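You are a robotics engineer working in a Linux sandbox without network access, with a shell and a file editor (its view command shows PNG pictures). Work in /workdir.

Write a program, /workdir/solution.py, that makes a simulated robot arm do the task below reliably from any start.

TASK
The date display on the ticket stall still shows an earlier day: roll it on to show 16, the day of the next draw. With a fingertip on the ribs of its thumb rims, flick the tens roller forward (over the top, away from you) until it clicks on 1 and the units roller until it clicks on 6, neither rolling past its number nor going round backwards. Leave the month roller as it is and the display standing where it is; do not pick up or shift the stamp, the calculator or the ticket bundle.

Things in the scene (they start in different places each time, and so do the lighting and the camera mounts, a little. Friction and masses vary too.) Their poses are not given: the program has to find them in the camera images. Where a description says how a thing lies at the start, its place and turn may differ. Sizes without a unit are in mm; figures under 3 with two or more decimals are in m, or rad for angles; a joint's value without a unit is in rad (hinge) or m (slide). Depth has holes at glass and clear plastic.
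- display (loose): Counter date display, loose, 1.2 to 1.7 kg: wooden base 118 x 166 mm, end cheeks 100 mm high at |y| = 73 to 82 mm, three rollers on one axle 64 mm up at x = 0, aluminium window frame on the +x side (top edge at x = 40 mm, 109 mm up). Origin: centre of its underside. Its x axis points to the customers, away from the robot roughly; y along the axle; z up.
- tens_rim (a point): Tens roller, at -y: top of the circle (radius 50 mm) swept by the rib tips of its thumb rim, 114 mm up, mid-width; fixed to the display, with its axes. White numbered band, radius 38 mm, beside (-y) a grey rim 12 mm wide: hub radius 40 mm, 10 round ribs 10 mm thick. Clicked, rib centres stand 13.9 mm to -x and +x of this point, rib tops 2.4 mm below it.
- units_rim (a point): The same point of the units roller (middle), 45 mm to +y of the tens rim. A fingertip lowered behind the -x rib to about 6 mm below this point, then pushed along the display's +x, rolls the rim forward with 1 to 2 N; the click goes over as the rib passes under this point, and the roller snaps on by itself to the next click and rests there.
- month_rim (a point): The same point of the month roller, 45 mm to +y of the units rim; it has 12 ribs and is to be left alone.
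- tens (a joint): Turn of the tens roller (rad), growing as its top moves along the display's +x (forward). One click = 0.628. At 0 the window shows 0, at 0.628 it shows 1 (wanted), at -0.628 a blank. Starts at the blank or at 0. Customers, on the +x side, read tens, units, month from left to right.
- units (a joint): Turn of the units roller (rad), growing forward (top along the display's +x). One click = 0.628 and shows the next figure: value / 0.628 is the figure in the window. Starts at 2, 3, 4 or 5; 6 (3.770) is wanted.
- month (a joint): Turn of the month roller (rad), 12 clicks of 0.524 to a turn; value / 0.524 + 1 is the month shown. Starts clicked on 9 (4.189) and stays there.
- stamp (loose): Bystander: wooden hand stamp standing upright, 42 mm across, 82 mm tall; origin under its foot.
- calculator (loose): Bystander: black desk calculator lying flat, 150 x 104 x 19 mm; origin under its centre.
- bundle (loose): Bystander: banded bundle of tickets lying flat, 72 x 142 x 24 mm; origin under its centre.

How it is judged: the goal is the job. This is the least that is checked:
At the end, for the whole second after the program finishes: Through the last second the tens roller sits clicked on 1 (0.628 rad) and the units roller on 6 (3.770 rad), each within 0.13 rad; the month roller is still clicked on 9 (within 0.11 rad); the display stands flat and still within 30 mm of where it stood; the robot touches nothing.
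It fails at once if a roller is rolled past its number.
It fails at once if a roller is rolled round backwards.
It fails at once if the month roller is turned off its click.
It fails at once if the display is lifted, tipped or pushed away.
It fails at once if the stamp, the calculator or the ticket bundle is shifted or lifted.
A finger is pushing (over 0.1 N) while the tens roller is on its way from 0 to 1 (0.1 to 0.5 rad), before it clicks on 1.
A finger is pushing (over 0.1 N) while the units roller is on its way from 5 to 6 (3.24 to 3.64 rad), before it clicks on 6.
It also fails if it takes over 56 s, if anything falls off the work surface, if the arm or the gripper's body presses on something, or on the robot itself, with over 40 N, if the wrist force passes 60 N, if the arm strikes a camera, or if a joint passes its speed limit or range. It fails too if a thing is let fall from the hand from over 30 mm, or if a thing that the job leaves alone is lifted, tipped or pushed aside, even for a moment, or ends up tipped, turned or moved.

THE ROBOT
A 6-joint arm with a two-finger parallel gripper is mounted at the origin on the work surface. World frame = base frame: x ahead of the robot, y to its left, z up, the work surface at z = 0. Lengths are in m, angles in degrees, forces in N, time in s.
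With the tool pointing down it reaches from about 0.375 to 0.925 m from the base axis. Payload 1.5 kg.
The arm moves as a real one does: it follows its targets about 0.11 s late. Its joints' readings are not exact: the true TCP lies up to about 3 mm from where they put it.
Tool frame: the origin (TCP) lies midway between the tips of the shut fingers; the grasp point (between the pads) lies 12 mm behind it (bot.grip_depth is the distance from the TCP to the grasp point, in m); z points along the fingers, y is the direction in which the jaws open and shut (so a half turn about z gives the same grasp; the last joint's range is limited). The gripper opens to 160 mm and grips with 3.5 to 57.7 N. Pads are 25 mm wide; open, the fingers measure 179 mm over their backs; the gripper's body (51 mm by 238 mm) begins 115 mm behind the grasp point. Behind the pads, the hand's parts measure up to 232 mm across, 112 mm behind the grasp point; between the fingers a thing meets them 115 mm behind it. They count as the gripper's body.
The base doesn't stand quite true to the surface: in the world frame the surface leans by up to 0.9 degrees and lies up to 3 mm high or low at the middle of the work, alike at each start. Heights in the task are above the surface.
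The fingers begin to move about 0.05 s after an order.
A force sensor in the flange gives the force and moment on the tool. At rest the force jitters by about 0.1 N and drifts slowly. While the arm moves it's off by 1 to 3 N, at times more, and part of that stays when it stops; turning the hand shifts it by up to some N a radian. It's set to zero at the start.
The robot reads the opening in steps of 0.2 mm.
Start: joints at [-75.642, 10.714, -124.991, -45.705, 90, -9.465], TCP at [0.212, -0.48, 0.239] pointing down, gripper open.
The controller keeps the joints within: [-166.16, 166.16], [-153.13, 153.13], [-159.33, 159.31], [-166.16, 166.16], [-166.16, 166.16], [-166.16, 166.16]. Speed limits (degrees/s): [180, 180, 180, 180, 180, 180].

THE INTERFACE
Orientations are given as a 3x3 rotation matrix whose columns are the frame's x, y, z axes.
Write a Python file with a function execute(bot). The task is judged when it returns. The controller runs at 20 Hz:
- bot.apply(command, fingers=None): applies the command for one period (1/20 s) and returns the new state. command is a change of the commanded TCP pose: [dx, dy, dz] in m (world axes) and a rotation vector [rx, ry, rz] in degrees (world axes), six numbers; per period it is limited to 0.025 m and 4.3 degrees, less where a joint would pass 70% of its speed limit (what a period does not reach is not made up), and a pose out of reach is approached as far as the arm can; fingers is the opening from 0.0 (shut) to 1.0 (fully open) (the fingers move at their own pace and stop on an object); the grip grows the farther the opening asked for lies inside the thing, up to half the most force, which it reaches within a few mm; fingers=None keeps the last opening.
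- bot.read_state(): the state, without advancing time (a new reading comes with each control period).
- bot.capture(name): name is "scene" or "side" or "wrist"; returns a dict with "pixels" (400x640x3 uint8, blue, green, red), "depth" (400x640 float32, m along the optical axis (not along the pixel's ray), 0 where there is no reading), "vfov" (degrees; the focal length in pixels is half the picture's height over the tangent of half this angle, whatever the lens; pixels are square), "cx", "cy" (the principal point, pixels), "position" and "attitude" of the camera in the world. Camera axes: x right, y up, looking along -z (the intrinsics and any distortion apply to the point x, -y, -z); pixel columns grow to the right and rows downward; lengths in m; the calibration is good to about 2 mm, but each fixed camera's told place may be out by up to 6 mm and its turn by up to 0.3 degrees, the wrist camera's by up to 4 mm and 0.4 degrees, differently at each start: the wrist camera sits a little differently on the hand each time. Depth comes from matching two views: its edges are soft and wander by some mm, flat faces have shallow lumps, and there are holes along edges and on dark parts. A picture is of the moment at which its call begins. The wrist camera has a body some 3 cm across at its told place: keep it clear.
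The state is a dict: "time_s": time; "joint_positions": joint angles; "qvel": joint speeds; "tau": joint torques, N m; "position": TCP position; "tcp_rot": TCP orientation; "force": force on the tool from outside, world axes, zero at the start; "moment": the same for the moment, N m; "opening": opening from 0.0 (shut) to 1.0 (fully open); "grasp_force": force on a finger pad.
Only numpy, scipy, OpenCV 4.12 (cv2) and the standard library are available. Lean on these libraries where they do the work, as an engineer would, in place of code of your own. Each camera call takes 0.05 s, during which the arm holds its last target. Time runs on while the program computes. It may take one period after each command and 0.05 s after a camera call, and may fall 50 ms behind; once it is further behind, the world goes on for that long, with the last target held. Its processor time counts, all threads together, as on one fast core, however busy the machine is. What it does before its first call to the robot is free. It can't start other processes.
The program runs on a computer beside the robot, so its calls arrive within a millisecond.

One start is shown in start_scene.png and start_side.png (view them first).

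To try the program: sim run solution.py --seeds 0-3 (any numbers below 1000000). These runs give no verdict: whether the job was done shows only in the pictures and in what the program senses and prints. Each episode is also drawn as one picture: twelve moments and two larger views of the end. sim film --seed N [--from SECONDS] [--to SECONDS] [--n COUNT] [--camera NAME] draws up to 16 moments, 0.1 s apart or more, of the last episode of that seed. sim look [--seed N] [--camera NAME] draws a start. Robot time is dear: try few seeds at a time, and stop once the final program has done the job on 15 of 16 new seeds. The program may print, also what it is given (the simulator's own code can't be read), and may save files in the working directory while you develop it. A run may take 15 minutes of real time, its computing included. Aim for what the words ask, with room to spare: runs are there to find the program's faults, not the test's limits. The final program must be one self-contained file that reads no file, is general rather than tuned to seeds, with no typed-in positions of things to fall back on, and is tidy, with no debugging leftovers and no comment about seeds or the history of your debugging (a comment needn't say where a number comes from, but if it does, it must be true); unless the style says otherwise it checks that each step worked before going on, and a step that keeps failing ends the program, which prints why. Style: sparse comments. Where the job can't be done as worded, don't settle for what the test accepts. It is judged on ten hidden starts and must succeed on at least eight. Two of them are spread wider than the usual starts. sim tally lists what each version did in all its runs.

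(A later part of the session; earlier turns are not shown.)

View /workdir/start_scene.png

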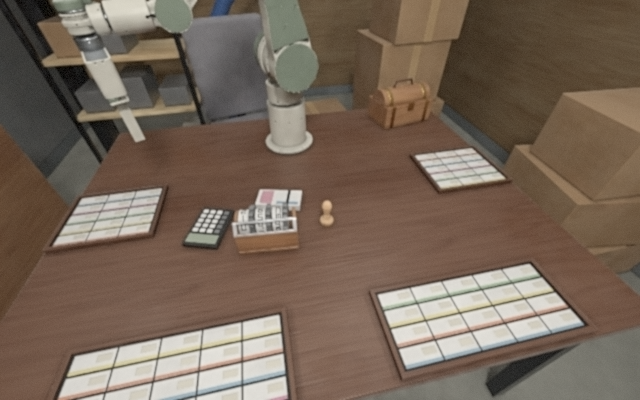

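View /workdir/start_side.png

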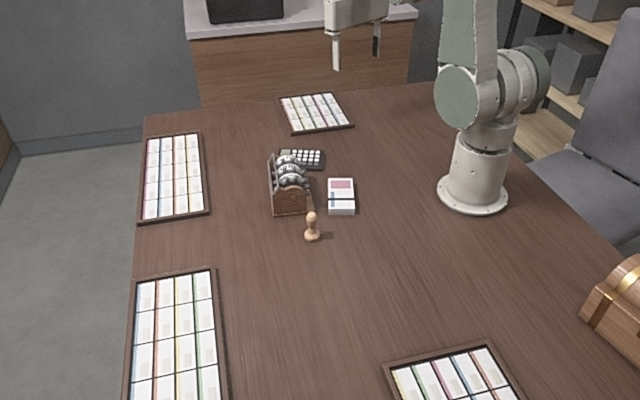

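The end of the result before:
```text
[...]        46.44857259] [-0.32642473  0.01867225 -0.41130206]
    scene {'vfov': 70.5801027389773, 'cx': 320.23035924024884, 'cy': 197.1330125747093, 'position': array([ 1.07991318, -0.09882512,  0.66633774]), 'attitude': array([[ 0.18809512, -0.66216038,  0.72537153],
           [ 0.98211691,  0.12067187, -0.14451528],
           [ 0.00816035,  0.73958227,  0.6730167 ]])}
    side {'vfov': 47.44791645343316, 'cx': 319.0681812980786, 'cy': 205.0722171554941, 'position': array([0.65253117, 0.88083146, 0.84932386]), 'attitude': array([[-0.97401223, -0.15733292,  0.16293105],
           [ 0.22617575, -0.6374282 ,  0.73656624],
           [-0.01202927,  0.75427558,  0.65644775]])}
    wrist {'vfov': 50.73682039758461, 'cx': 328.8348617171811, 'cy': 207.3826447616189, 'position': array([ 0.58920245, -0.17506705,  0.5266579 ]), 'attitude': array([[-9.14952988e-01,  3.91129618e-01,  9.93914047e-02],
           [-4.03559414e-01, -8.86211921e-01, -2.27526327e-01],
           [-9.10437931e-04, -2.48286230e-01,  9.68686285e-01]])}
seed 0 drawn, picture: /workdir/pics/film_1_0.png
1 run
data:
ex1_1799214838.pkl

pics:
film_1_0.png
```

```bash
cd /workdir; cat > v.py <<'E'
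import pickle,glob,cv2,numpy as np
D=pickle.load(open(sorted(glob.glob('data/ex1*'))[-1],'rb'))
def dv(d,lo,hi):
    c=cv2.applyColorMap((np.clip((d-lo)/(hi-lo),0,1)*255).astype(np.uint8),cv2.COLORMAP_TURBO);c[d==0]=0;return c
rows=[]
for n,lo,hi in [('scene',.5,1.3),('side',.8,1.6),('wrist1',.15,.6)]:
    rows.append(np.hstack([D[n]['pixels'],dv(D[n]['depth'],lo,hi)]))
cv2.imwrite('pics/a.png',np.vstack(rows))
E
python3 v.py
```

View /workdir/pics/a.png

View /workdir/pics/film_1_0.png

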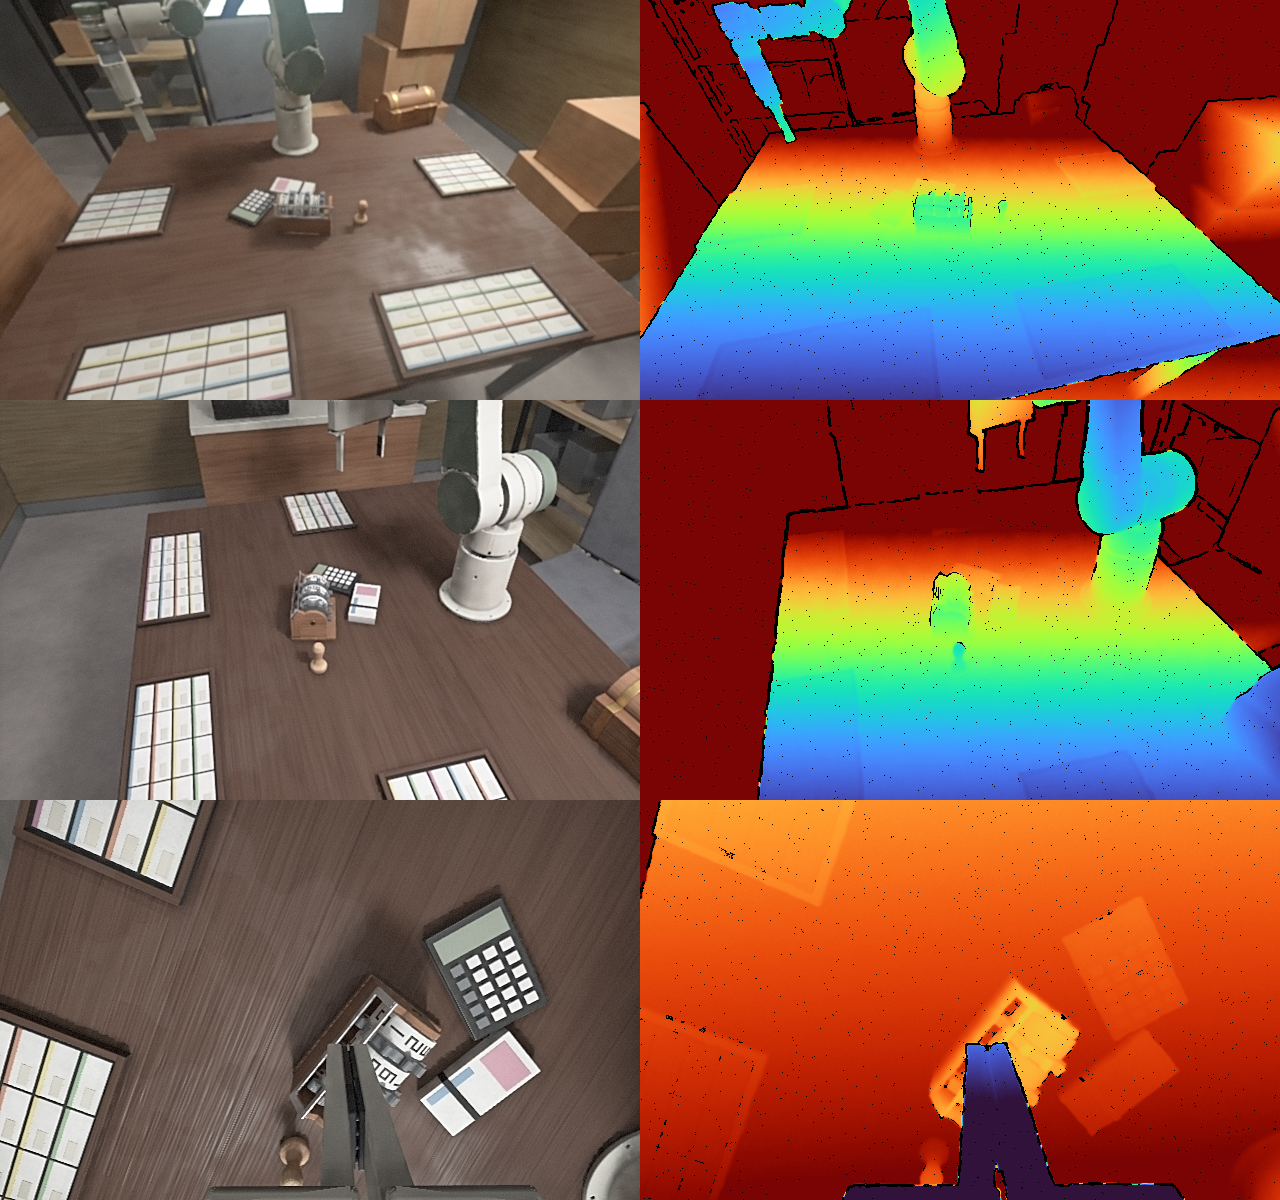

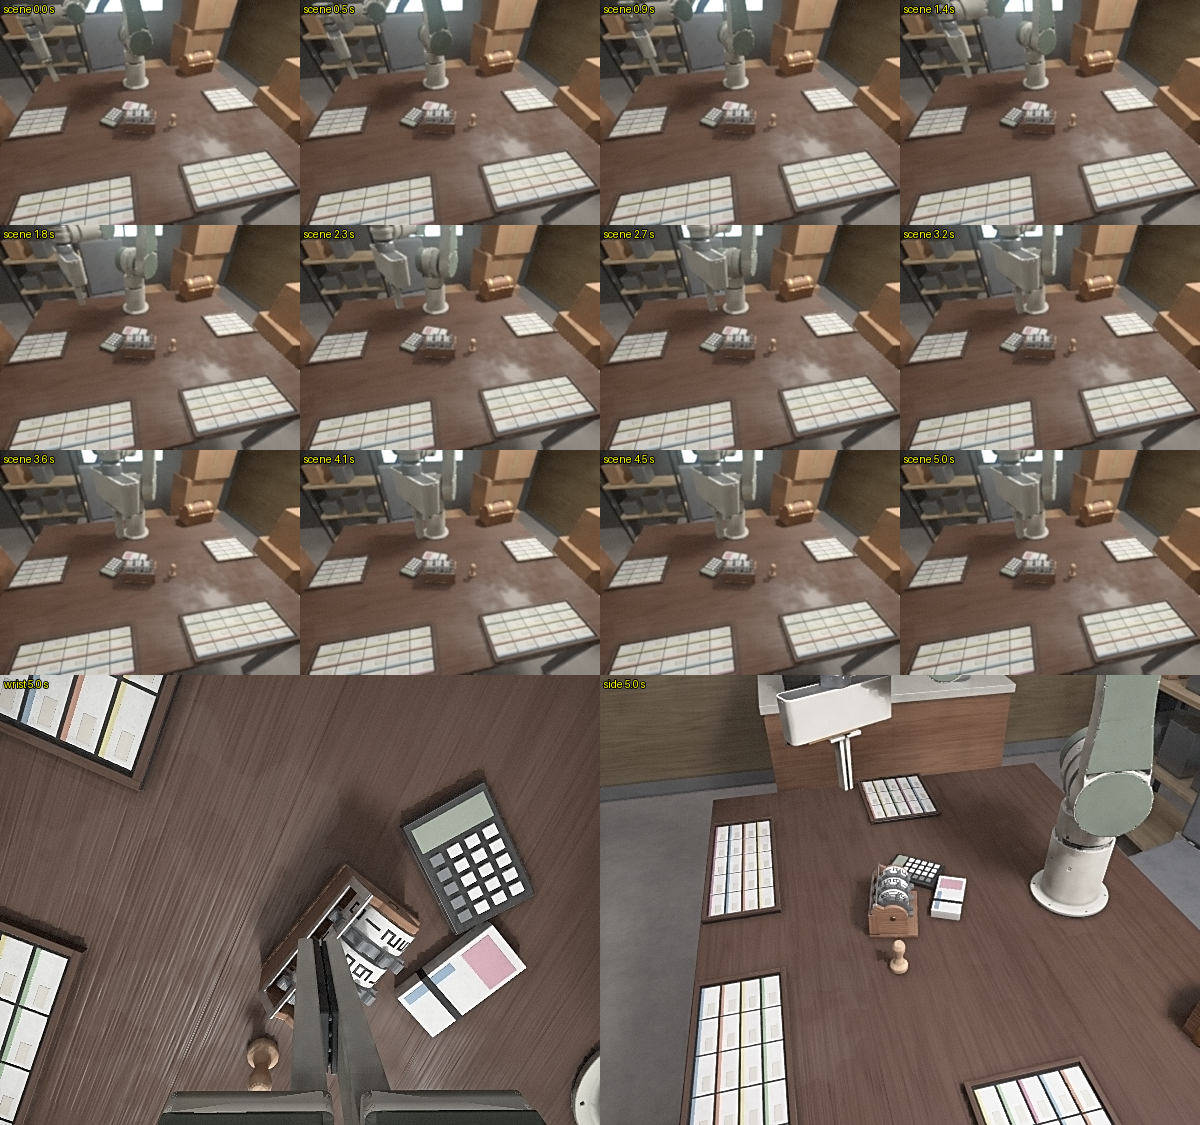

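```bash
cd /workdir; cat > lib.py <<'E'
import numpy as np, cv2
from scipy.spatial.transform import Rotation as Ro
def focal(c): return c['depth'].shape[0]/2/np.tan(np.radians(c['vfov'])/2)
def cloud(c):
    d=c['depth'];f=focal(c);v,u=np.mgrid[:d.shape[0],:d.shape[1]]
    P=np.stack([(u-c['cx'])/f*d,-(v-c['cy'])/f*d,-d],-1)
    return P@np.array(c['attitude']).T+c['position'],d>0
def plane(P):
    P=P[(np.abs(P[:,2])<.03)]
    A=np.c_[P[:,:2],np.ones(len(P))];k=np.ones(len(P),bool)
    for t in (.012,.006,.004,.003):
        w=np.linalg.lstsq(A[k],P[k,2],rcond=None)[0];k=np.abs(A@w-P[:,2])<t
    return w
def coarse(caps):
    pts=[]
    for c in caps:
        P,ok=cloud(c);P=P[ok];r=np.hypot(P[:,0],P[:,1]);P=P[(r>.25)&(r<1.0)&(P[:,0]>.1)]
        w=plane(P[::5]);h=P[:,2]-P[:,:2]@w[:2]-w[2]
        print(w)
        pts.append(np.c_[P[:,:2],h][(h>.06)&(h<.13)])
    P=np.vstack(pts)
    from scipy import ndimage as ni
    ij=((P[:,:2]-[0,-1])/.008).astype(int);g=np.zeros((130,255),bool);g[ij[:,0],ij[:,1]]=1
    l,n=ni.label(g,np.ones((3,3)));L=l[ij[:,0],ij[:,1]];k=np.bincount(L).argmax();Q=P[L==k]
    (cx,cy),(a,b),ang=cv2.minAreaRect(Q[:,:2].astype(np.float32))
    if a>b: ang+=90
    ang=(ang+90)%180-90
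    print(cx,cy,a,b,ang,len(Q))
    return cx,cy,np.radians(ang)
E
python3 -c "
import pickle,glob
from lib import *
D=pickle.load(open(sorted(glob.glob('data/ex1*'))[-1],'rb'))
coarse([D['scene']]);coarse([D['side']]);coarse([D['scene'],D['side']]);coarse([D['wrist1']])
s=D['s1'];c=D['wrist1'];print(s['tcp_rot'].T@(c['position']-s['position']),s['tcp_rot'].T@c['attitude'])
s=D['s0'];c=D['wrist'];print(s['tcp_rot'].T@(c['position']-s['position']),s['tcp_rot'].T@c['attitude'])
"
cat > ex2.py <<'E'
import pickle,time
E
cat lib.py >> ex2.py; cat >> ex2.py <<'E'
def execute(bot):
    D={}
    for i in range(8): s=bot.apply([0]*6)
    print(s['position'],s['tcp_rot'])
    for n in ['scene','side','wrist']: D[n]=bot.capture(n)
    D['s0']=s
    x,y,a=coarse([D['scene'],D['side']]);D['coarse']=(x,y,a)
    p=np.array(s['position']);R=np.array(s['tcp_rot'])
    def go(q,Rq,T,f=None):
        nonlocal p,R
        n=int(T*20); p0=p.copy(); rv=Ro.from_matrix(Rq@R.T).as_rotvec(); u0=0
        for i in range(1,n+1):
            t=i/n;u=t*t*(3-2*t)
            bot.apply(list((q-p0)*(u-u0))+list(np.degrees(rv)*(u-u0)),f);u0=u
        p=np.array(q);R=Rq
        for i in range(10): s=bot.apply([0]*6)
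        print(np.round((s['position']-q)*1000,2),np.round(np.degrees(Ro.from_matrix(s['tcp_rot']@Rq.T).as_rotvec()),2),s['joint_positions'].round(0),s['force'].round(2),s['opening'])
        return s
    Rd=Ro.from_euler('z',a).as_matrix();o=np.array([x,y,0])
    T1=Rd@np.array([[0,-1,0],[-1,0,0],[0,0,-1.]])
    V=[]
    def shot(q,R,T,f):
        s=go(o+Rd@np.array(q),R,T,f);V.append((s,bot.capture('wrist'),bot.capture('side'),bot.capture('scene')))
    shot([0,0,.22],T1,3,1.)
    shot([0,0,.15],T1,1,1.)
    shot([0,0,.15],T1,1,.65)
    shot([0.03,-.03,.135],T1,1,.65)
    shot([0.03,-.03,.135],T1,1,0)
    T2=Rd@np.diag([1,-1,-1.])
    shot([0.0,0,.16],T2,2,1)
    shot([0.06,0,.2],Ro.from_rotvec(Rd[:,1]*np.radians(25)).as_matrix()@T2,2,1)
    D['V']=V
    pickle.dump(D,open('data/ex2_%d.pkl'%(time.time()),'wb'))
E
sim run ex2.py --seeds 1
cat > v.py <<'E'
import pickle,glob,cv2,numpy as np
D=pickle.load(open(sorted(glob.glob('data/ex2*'))[-1],'rb'))
def dv(d,lo,hi):
    c=cv2.applyColorMap((np.clip((d-lo)/(hi-lo),0,1)*255).astype(np.uint8),cv2.COLORMAP_TURBO);c[d==0]=0;return c
rows=[np.hstack([v[1]['pixels'],dv(v[1]['depth'],.17,.38)]) for v in D['V']]
cv2.imwrite('pics/a.png',np.vstack(rows[:4]));cv2.imwrite('pics/b.png',np.vstack(rows[4:]))
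E
python3 v.py
```

View /workdir/pics/a.png

View /workdir/pics/b.png

```text
[ 0.01912828  0.00403117 -0.00632493]
0.4693707525730133 -0.028660893440246582 0.16729995608329773 0.11962123960256577 -13.454818725585938 1450
[ 0.01098171  0.00219764 -0.01030946]
0.46840324997901917 -0.03950443118810654 0.20319731533527374 0.1035342663526535 -14.524383544921875 1650
[ 0.01912828  0.00403117 -0.00632493]
[ 0.01098171  0.00219764 -0.01030946]
0.4697352945804596 -0.03727465122938156 0.20051822066307068 0.12960709631443024 -7.120628356933594 3104
[ 0.01601444  0.00515773 -0.00686535]
0.47548943758010864 -0.013727463781833649 0.1835484504699707 0.11758840084075928 -12.516349792480469 6696
[ 0.07816585 -0.00690405 -0.19938289] [[ 1.45224049e-04  9.68717351e-01  2.48166623e-01]
 [ 9.99999265e-01 -4.39442599e-04  1.13017506e-03]
 [ 1.20387518e-03  2.48166276e-01 -9.68716703e-01]]
[ 0.0780461  -0.00689504 -0.19899433] [[ 1.17086337e-04  9.68533471e-01  2.48883310e-01]
 [ 9.99999301e-01 -4.06259286e-04  1.11051826e-03]
 [ 1.17668526e-03  2.48883006e-01 -9.68532841e-01]]
seed 1: ran (17.45 s, 0.05 s of it while the program computed)
  peaks (forces smoothed over 0.04 s; joint_speed as a share of its limit): {'wrist_N': 0.94, 'joint_speed': 0.37}
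  printed:
    [ 0.21051238 -0.47402815  0.23094884] [[ 0.40389614 -0.91479264 -0.00472537]
     [-0.91460229 -0.40391002  0.01895674]
     [-0.01925011 -0.00333472 -0.99980914]]
    [ 0.02390305  0.00206329 -0.01619662]
    [ 0.01357455  0.00066217 -0.0093865 ]
    0.45977655053138733 0.1622922569513321 0.12756390869617462 0.20506229996681213 44.21994400024414 4053
    [ 1.51 -6.51  7.65] [-0.93 -0.64 -0.03] [   9.    8. -132.  -50.   89.   55.] [ 0.57  1.63 -0.64] 1.0003000750187547
    [ 1.7  -6.27  7.69] [-0.93 -0.65 -0.01] [   9.   19. -137.  -67.   89.   55.] [0.95 1.71 0.02] 1.0003000750187547
    [ 1.55 -6.24  7.59] [-0.92 -0.64 -0.  ] [   9.   19. -137.  -67.   89.   55.] [0.92 1.53 0.07] 0.6495311327831957
    [ 1.37 -6.26  7.45] [-0.92 -0.62 -0.  ] [   8.   25. -131.  -67.   89.   54.] [0.69 1.65 0.05] 0.6495311327831957
    [ 1.46 -6.23  7.49] [-0.92 -0.62  0.  ] [   8.   25. -131.  -67.   89.   54.] [0.76 1.66 0.35] 0.0033195798949737436
    [ 1.75 -6.23  7.94] [ 0.64 -0.97  0.  ] [   8.   17. -137.  -66.   90.  -36.] [0.2  7.39 0.1 ] 1.0003000750187547
    [ 1.35 -6.31  7.27] [ 0.64 -0.88  0.07] [  18.   24. -100.  -13.   79.  -25.] [-0.09  7.8  -2.51] 1.0003000750187547
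seed 1 drawn, picture: /workdir/pics/film_2_1.png
1 run
```

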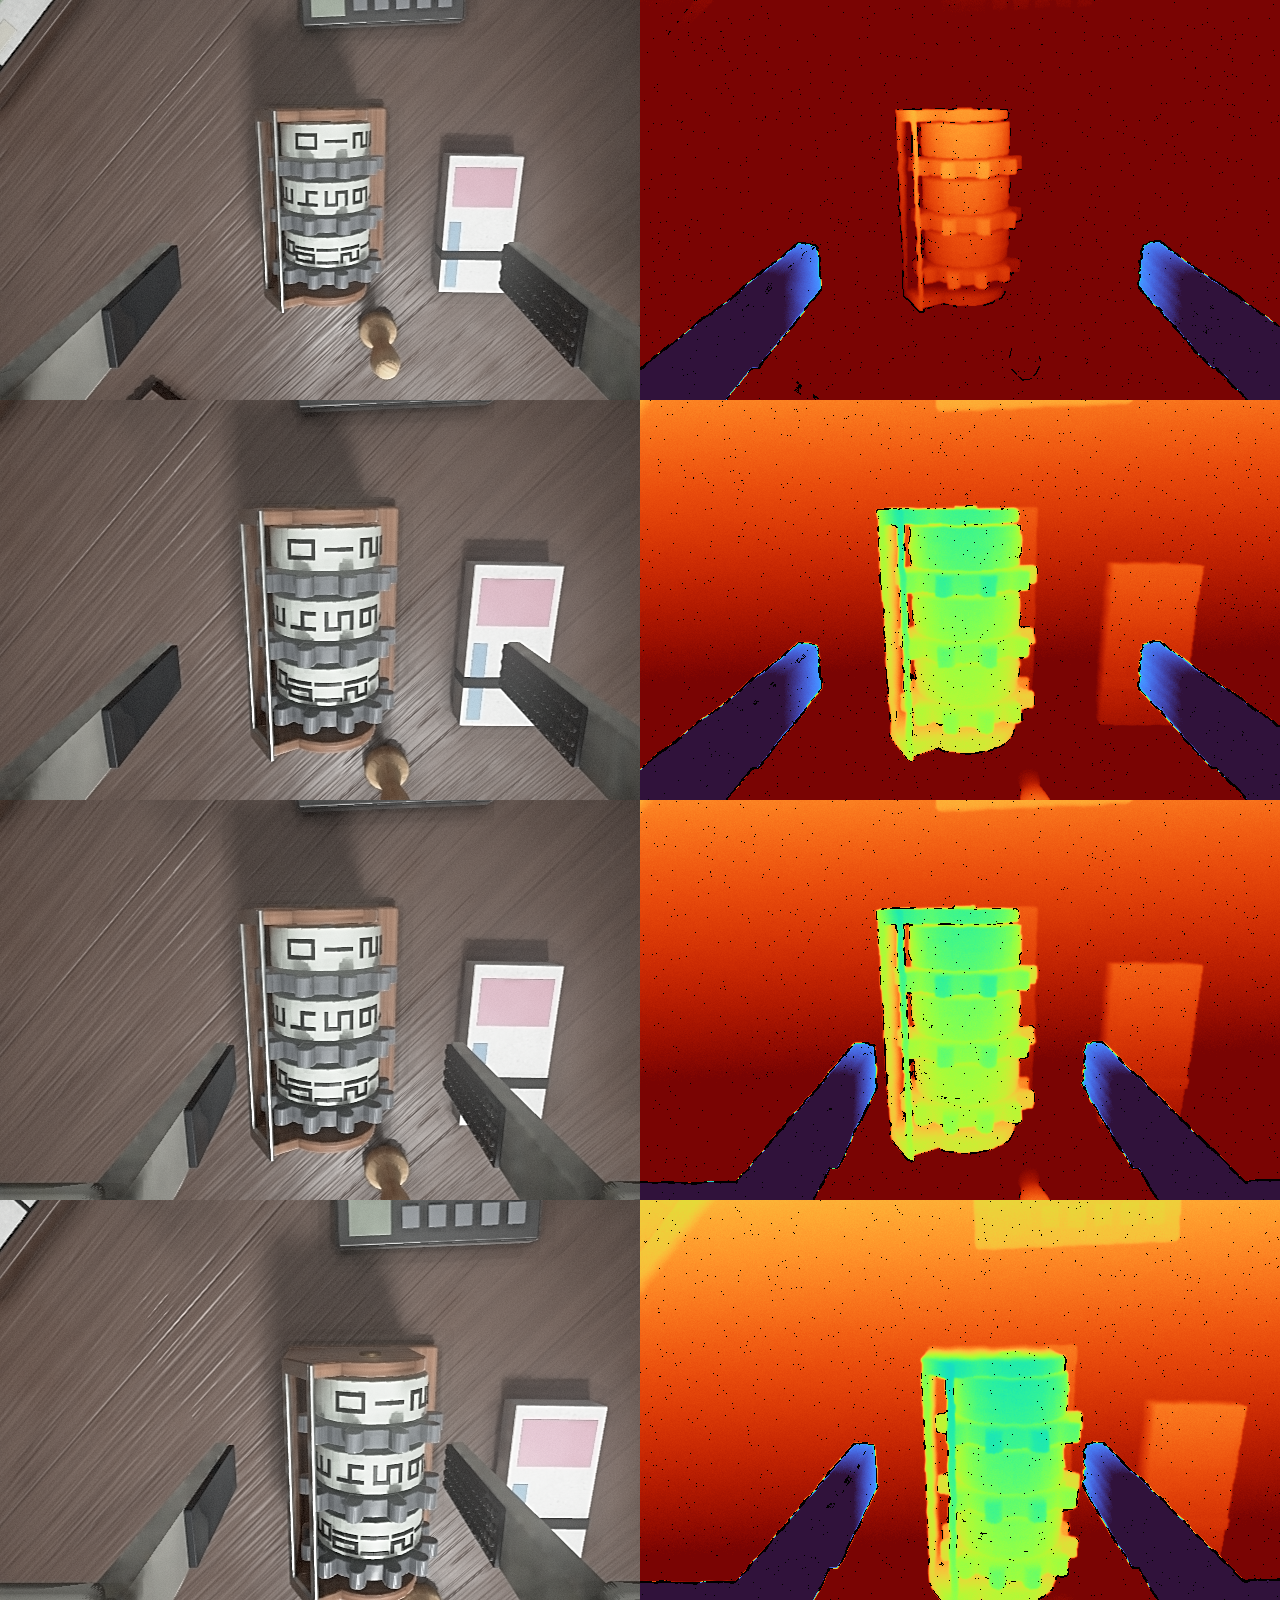

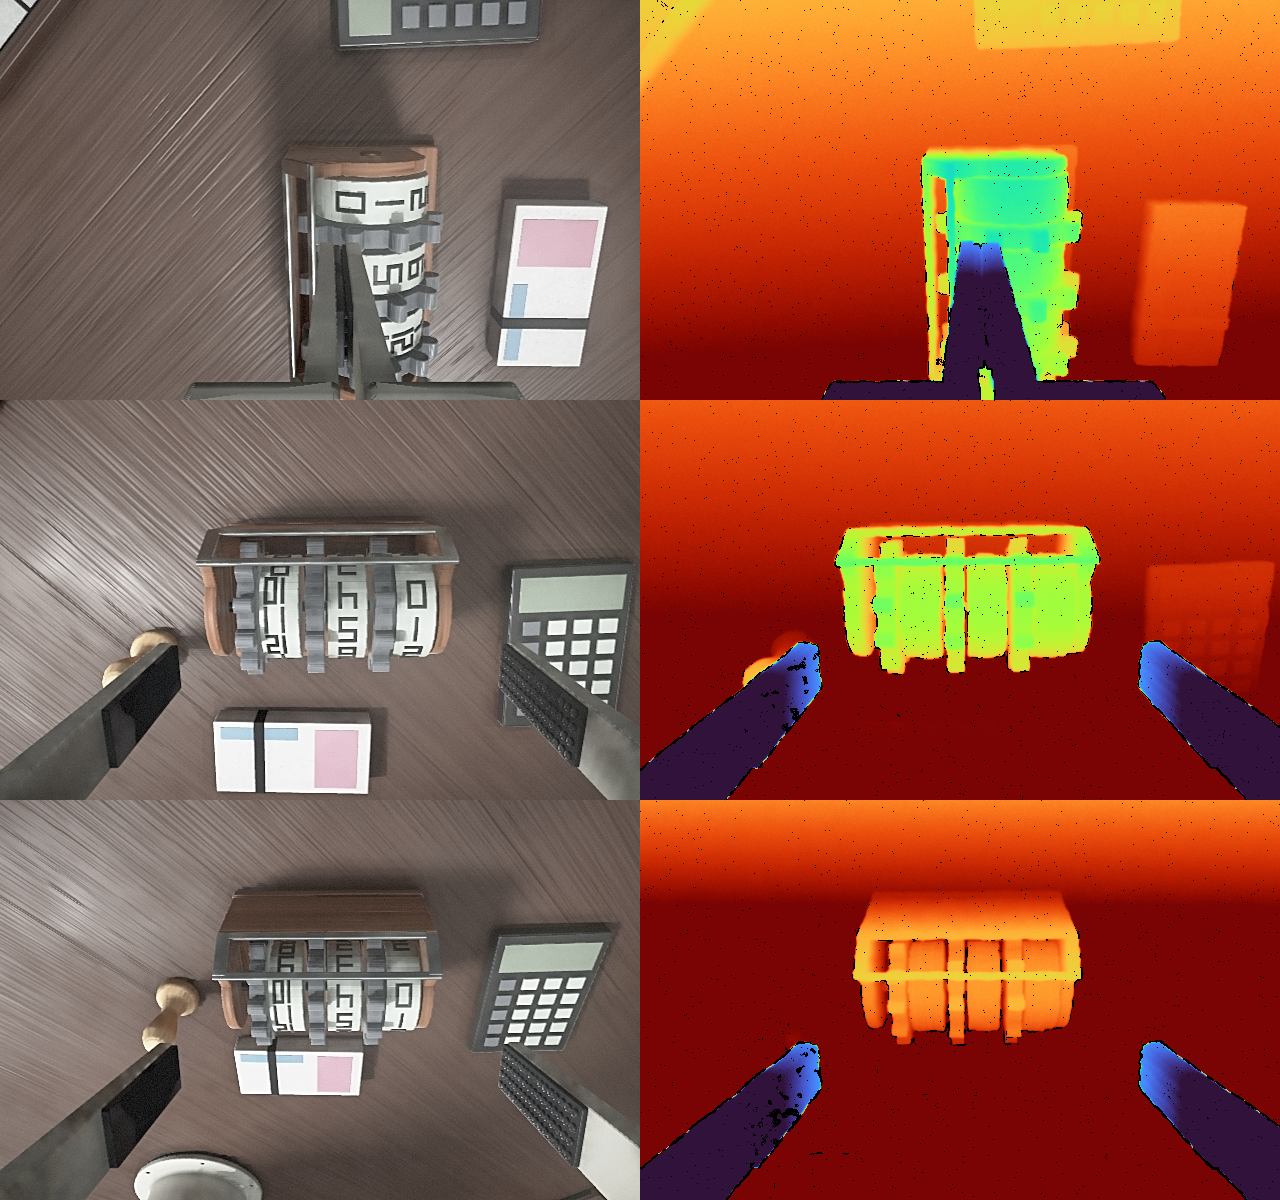

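```bash
cd /workdir; cat > an1.py <<'E'
import pickle,glob,cv2,numpy as np
from lib import *
from scipy.optimize import least_squares
D=pickle.load(open(sorted(glob.glob('data/ex2*'))[0],'rb'))
x,y,a=D['coarse']
def scat(X,Y,xr,yr,sc,col=None):
    W=int((xr[1]-xr[0])*sc);H=int((yr[1]-yr[0])*sc);im=np.full((H,W,3),255,np.uint8)
    for g in range(int(np.ceil(xr[0]/10))*10,xr[1],10): cv2.line(im,(int((g-xr[0])*sc),0),(int((g-xr[0])*sc),H),(150,150,255) if g==0 else (220,220,220));cv2.putText(im,str(g),(int((g-xr[0])*sc),10),0,.3,(0,0,0))
    for g in range(int(np.ceil(yr[0]/10))*10,yr[1],10): cv2.line(im,(0,int((yr[1]-g)*sc)),(W,int((yr[1]-g)*sc)),(150,150,255) if g==0 else (220,220,220));cv2.putText(im,str(g),(0,int((yr[1]-g)*sc)),0,.3,(0,0,0))
    u=((X-xr[0])*sc).astype(int);v=((yr[1]-Y)*sc).astype(int);k=(u>=0)&(u<W)&(v>=0)&(v<H)
    im[v[k],u[k]]=0 if col is None else col[k];return im
if __name__=='__main__':
  ims=[]
  for i in (1,5):
    s,c=D['V'][i][:2];P,ok=cloud(c);P=P[ok];w=plane(P);print(w)
    n=np.array([-w[0],-w[1],1]);n/=np.linalg.norm(n);ex=np.array([np.cos(a),np.sin(a),0]);ex-=n*(ex@n);ex/=np.linalg.norm(ex);R=np.c_[ex,np.cross(n,ex),n]
    o=np.array([x,y,w@[x,y,1]]);Q=(P-o)@R*1000
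    k=(abs(Q[:,0])<80)&(abs(Q[:,1])<110)&(Q[:,2]<125);Q=Q[k]
    col=cv2.applyColorMap(np.clip((Q[:,2]-60)*4.5,0,255).astype(np.uint8)[:,None],cv2.COLORMAP_TURBO)[:,0]
    ims.append(np.hstack([scat(Q[:,0],Q[:,2],(-80,80),(-5,125),4),scat(Q[:,1],Q[:,2],(-110,110),(-5,125),4)]))
  cv2.imwrite('pics/a.png',np.vstack(ims))
  ims=[]
  for i in (0,2,4):
    s,c=D['V'][i][:2];P,ok=cloud(c);Q=(P[ok]-s['position'])@s['tcp_rot']*1000
    Q=Q[Q[:,2]<12];print(s['opening']*80)
    A=Q[Q[:,1]>0];B=Q[Q[:,1]<=0]
    ims.append(np.hstack([scat(Q[:,1],-Q[:,2],(-100,100),(-12,50),6),scat(A[:,0],-A[:,2],(-25,25),(-12,50),6),scat(B[:,0],-B[:,2],(-25,25),(-12,50),6)]))
  cv2.imwrite('pics/b.png',np.vstack(ims))
  c=D['V'][2][1]['pixels'];cv2.imwrite('pics/c.png',cv2.resize(c[90:380,160:520],None,fx=4,fy=4,interpolation=cv2.INTER_CUBIC))
E
python3 an1.py
```

View /workdir/pics/a.png

View /workdir/pics/b.png

View /workdir/pics/c.png

```text
[ 0.01037796  0.00451233 -0.00583747]
[ 0.00651048  0.00133988 -0.00349438]
80.02400600150038
51.96249062265566
0.26556639159789946
```

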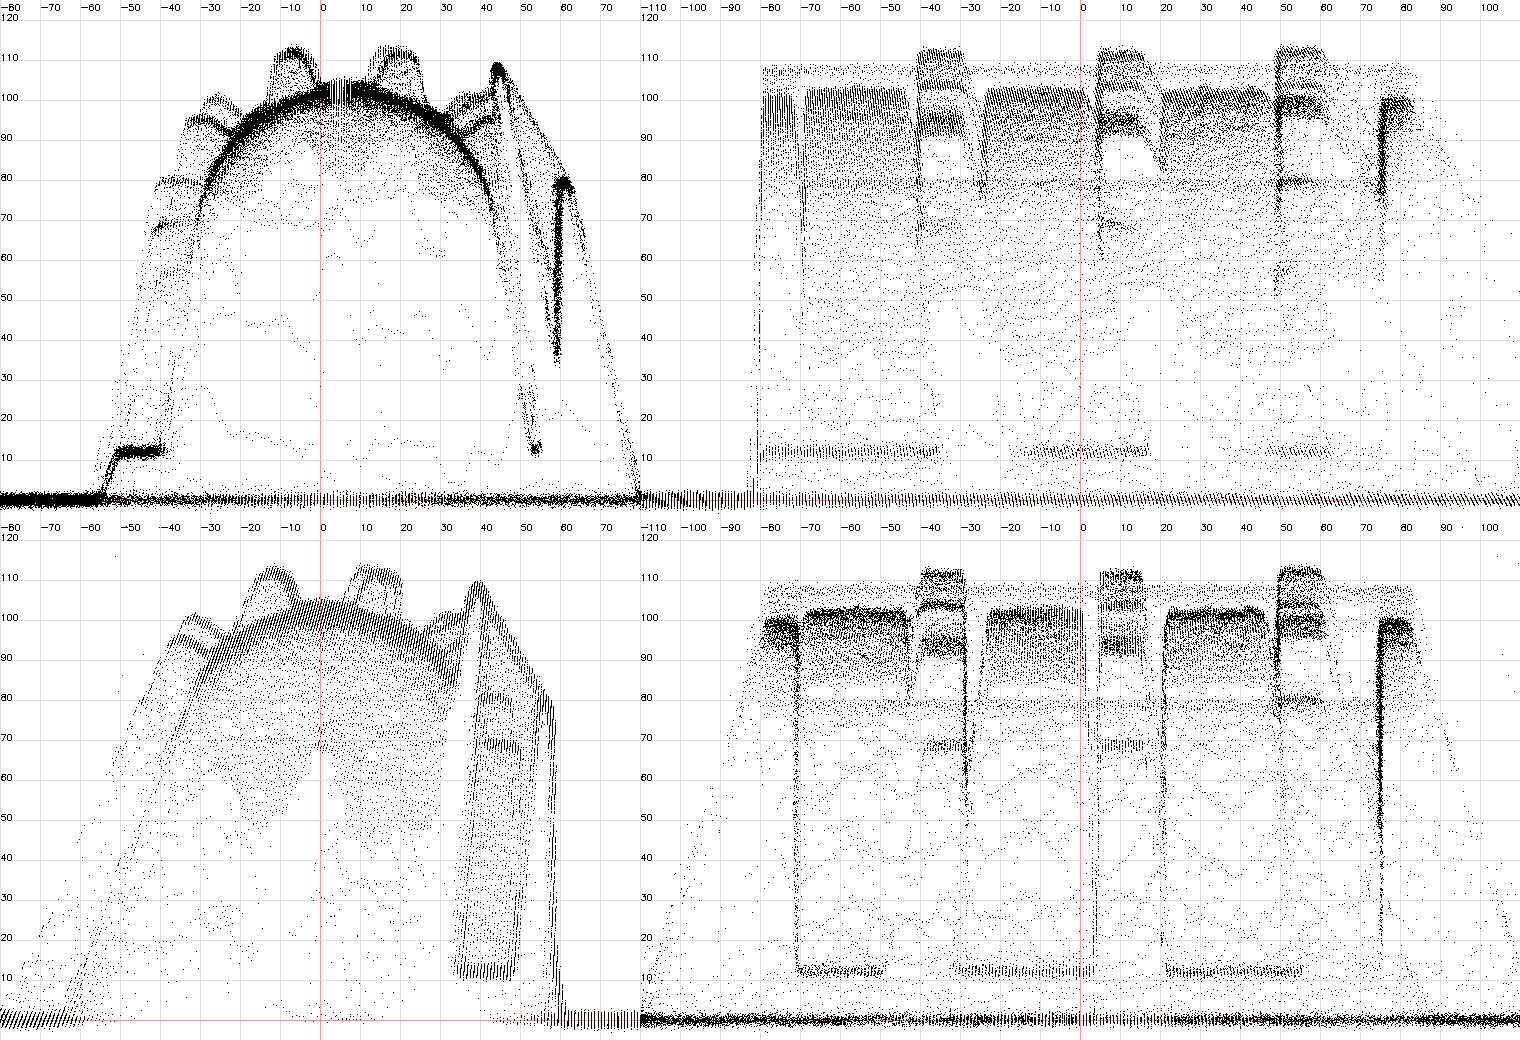

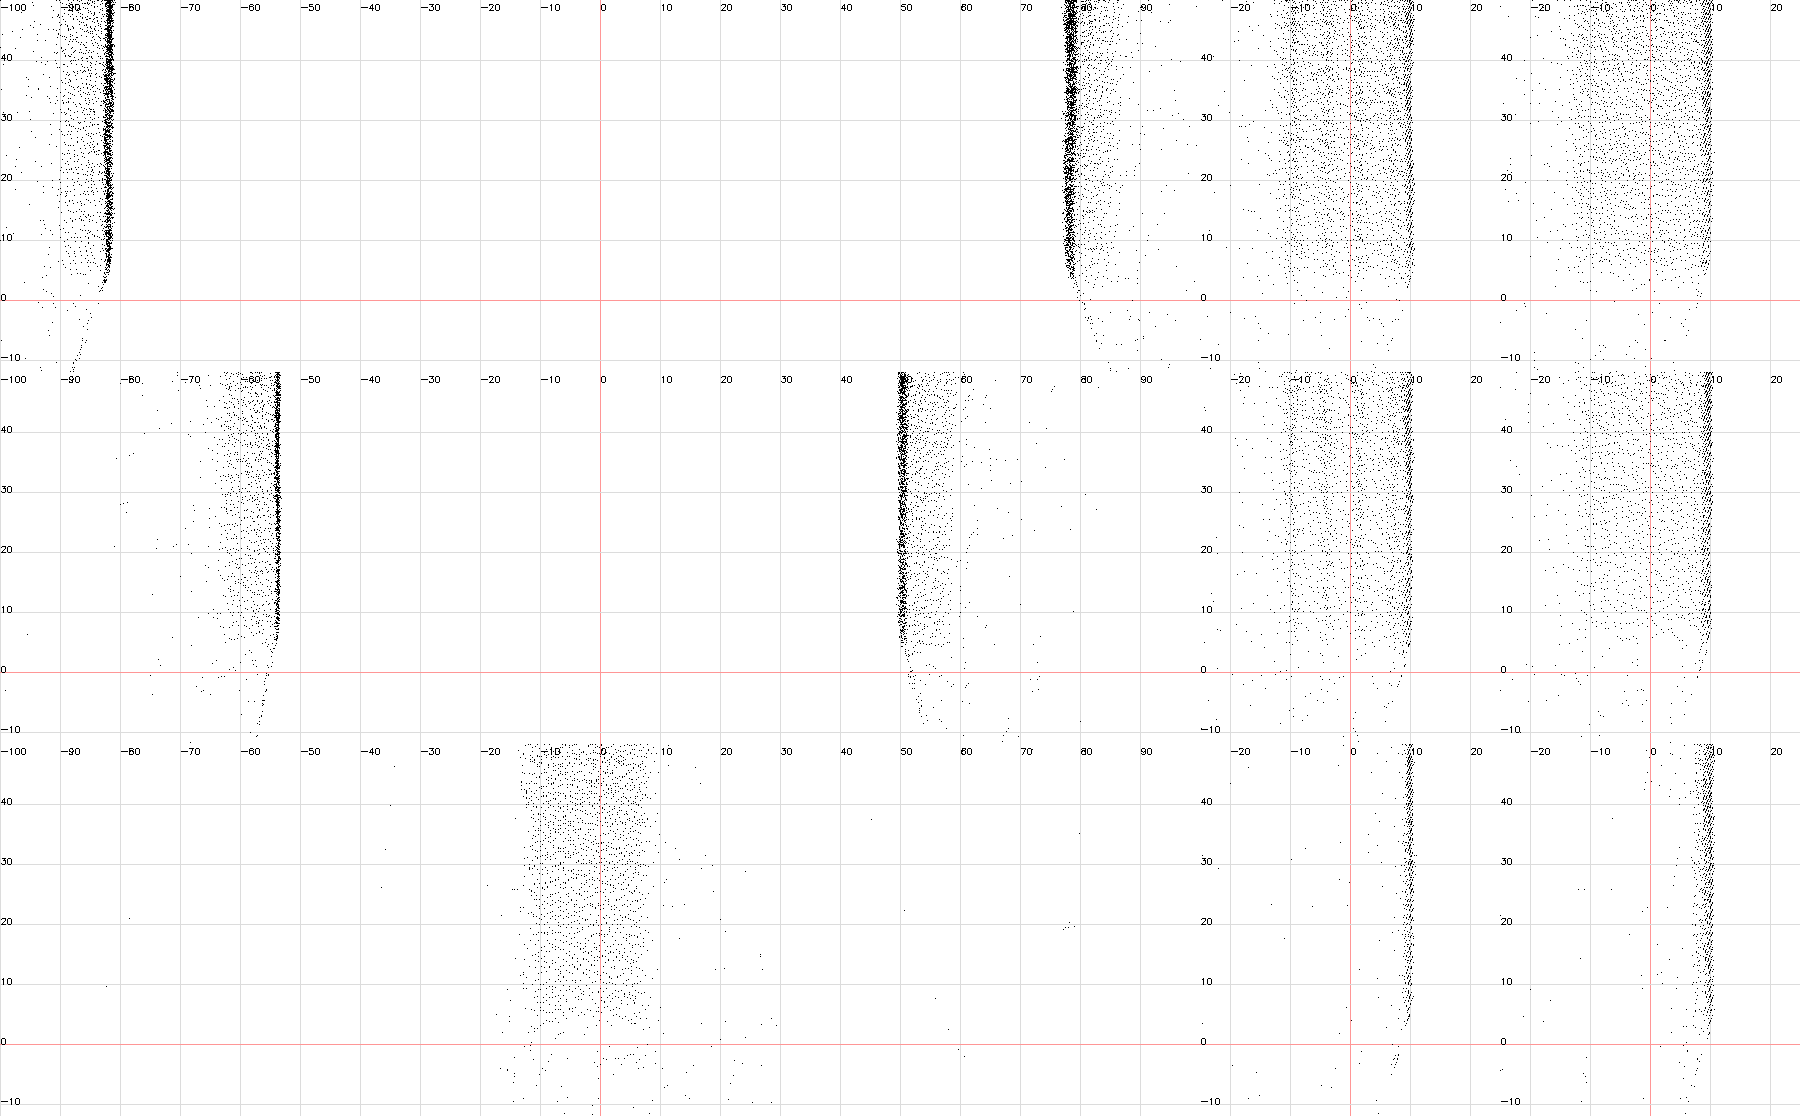

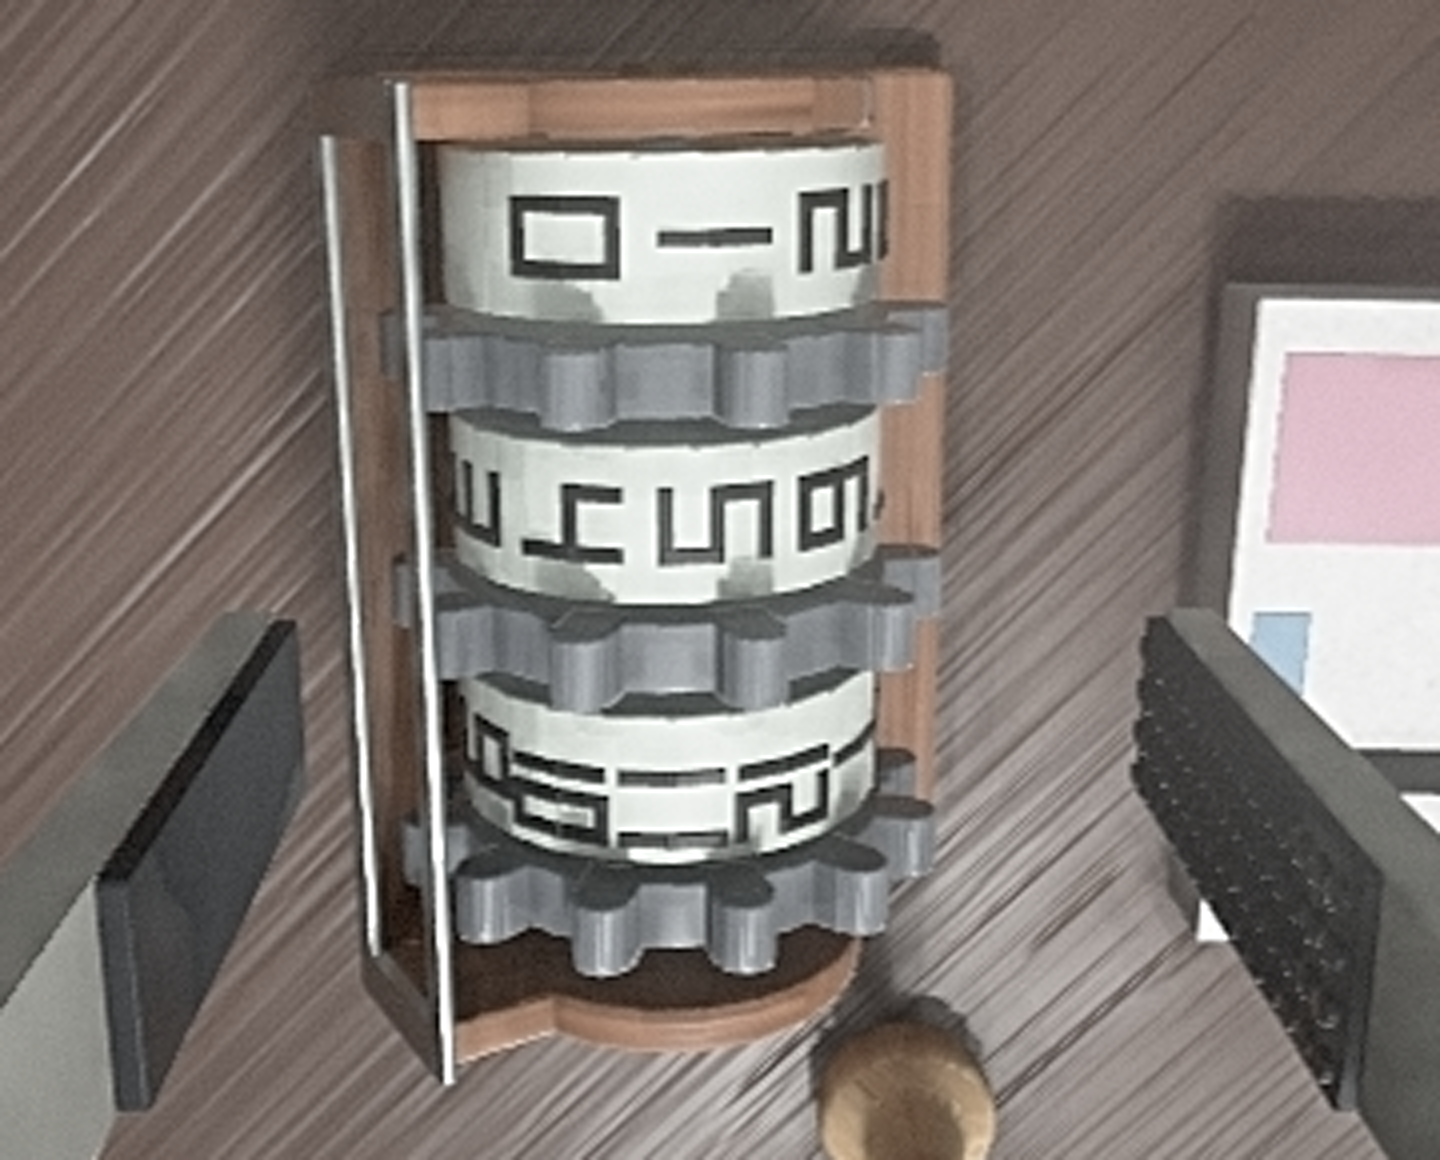

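```bash
cd /workdir; cat > an2.py <<'E'
import pickle,glob,cv2,numpy as np,time
from lib import *
from an1 import scat
from scipy.optimize import least_squares
D=pickle.load(open(sorted(glob.glob('data/ex2*'))[0],'rb'))
x,y,a=D['coarse']
def ext(a,b): return np.hypot(np.maximum(a,0),np.maximum(b,0))+np.minimum(np.maximum(a,b),0)
def sdf(Q,y0=-36.5,yb=21,wb=13):
    x,y,z=Q.T;r=np.hypot(x,z-64);t=np.arctan2(x,z-64)
    d=[ext(r-36,abs(abs(y)-77.5)-4.5),ext(np.hypot(x-39.5,z-106)-2.5,abs(y)-82)]
    for i,n in enumerate((10,10,12)):
        yr=y0+45*i;s=t%(2*np.pi/n)-np.pi/n
        rib=np.hypot(np.maximum(r*np.cos(s)-45,0),r*np.sin(s))-5
        d+= [ext(np.minimum(r-40,rib),abs(y-yr)-6),ext(r-38,abs(y-yr+yb)-wb)]
    return np.min(d,0)
def frame(n,a):
    ex=np.array([np.cos(a),np.sin(a),0]);ex=ex-n*(ex@n);ex/=np.linalg.norm(ex);return np.c_[ex,np.cross(n,ex),n]
ims=[];st=[]
for i in (0,1,2,3,5,6):
    s,c=D['V'][i][:2];P,ok=cloud(c);P=P[ok];w=plane(P)
    n=np.array([-w[0],-w[1],1]);n/=np.linalg.norm(n)
    o=np.array([x,y,w@[x,y,1]]);Q=(P-o)@frame(n,a)*1000
    k=(abs(Q[:,0])<70)&(abs(Q[:,1])<100)&(Q[:,2]<118)&(Q[:,2]>88);S=P[k][::3]
    f=lambda p:sdf((S-o-p[:3]/1000)@frame(n,a+p[3]/100)*1000,*p[4:])
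    t=time.time();r=least_squares(f,np.array([0,0,0,0,-36.5,21,13.]),loss='cauchy',f_scale=1)
    print(i,r.x.round(2),len(S),np.mean(abs(r.fun)<1.5),time.time()-t)
    R=frame(n,a+r.x[3]/100);o=o+r.x[:3]/1000
    Q=(P[k]-o)@R*1000
    if i in(1,5):ims.append(np.hstack([scat(Q[:,0],Q[:,2],(-60,60),(80,120),5),scat(Q[:,1],Q[:,2],(-90,90),(80,120),5)]))
    if i in(2,3,5):
      for yr in(-36.5,8.5):
        T,Y=np.meshgrid(np.radians(np.arange(-70,70,.25)),np.arange(-15,15,.166))
        W=np.stack([38*np.sin(T),yr-21+Y,64+38*np.cos(T)],-1)/1000@R.T+o
        C=(W-c['position'])@c['attitude'];ff=focal(c)
        u=c['cx']+ff*C[...,0]/-C[...,2];v=c['cy']-ff*C[...,1]/-C[...,2]
        im=cv2.remap(c['pixels'],u.astype('f4'),v.astype('f4'),cv2.INTER_CUBIC)
        for g in range(-70,70,10): cv2.line(im,((g+70)*4,0),((g+70)*4,8),(0,0,255));cv2.putText(im,str(g),((g+70)*4,18),0,.3,(0,0,255))
        for g in range(-15,15,5): cv2.line(im,(0,(g+15)*6),(20,(g+15)*6),(0,0,255))
        st.append(im)
cv2.imwrite('pics/a.png',np.vstack(ims));cv2.imwrite('pics/b.png',np.vstack([np.hstack(st[i:i+2]) for i in(0,2,4)]))
s,c=D['V'][1][:2];print(s['tcp_rot'].T@(c['position']-s['position']),s['tcp_rot'].T@c['attitude'])
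s,c=D['V'][6][:2];print(s['tcp_rot'].T@(c['position']-s['position']),s['tcp_rot'].T@c['attitude'])
E
python3 an2.py
```

View /workdir/pics/a.png

View /workdir/pics/b.png

```text
0 [ 3.070e+00  6.660e+00 -3.000e-02  8.500e-01 -3.657e+01  2.167e+01
  1.284e+01] 5003 0.8984609234459324 0.18358969688415527
1 [  2.93   6.19  -0.05   1.1  -36.74  21.47  12.98] 7881 0.9069914985407943 0.3435389995574951
2 [  2.96   6.24  -0.07   1.07 -36.8   21.43  12.97] 7902 0.90027841052898 0.27117180824279785
3 [ 2.960e+00  6.240e+00 -2.000e-02  1.000e+00 -3.666e+01  2.149e+01
  1.314e+01] 8359 0.9008254575906209 0.4540526866912842
5 [ -0.64   2.14  -0.14   1.13 -36.64  21.42  12.64] 7116 0.8840640809443507 0.22850322723388672
6 [ -0.47   2.62  -0.19   1.48 -36.53  21.25  12.66] 4140 0.8335748792270531 0.22806215286254883
[ 0.07813044 -0.00687878 -0.19926472] [[ 1.46531351e-04  9.68681238e-01  2.48307548e-01]
 [ 9.99999435e-01 -4.03443915e-04  9.83769059e-04]
 [ 1.05313680e-03  2.48307263e-01 -9.68680749e-01]]
[ 0.07813351 -0.00683823 -0.19926114] [[ 7.81903069e-05  9.68683798e-01  2.48297589e-01]
 [ 9.99999430e-01 -3.40057953e-04  1.01176322e-03]
 [ 1.06451420e-03  2.48297368e-01 -9.68683273e-01]]
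```

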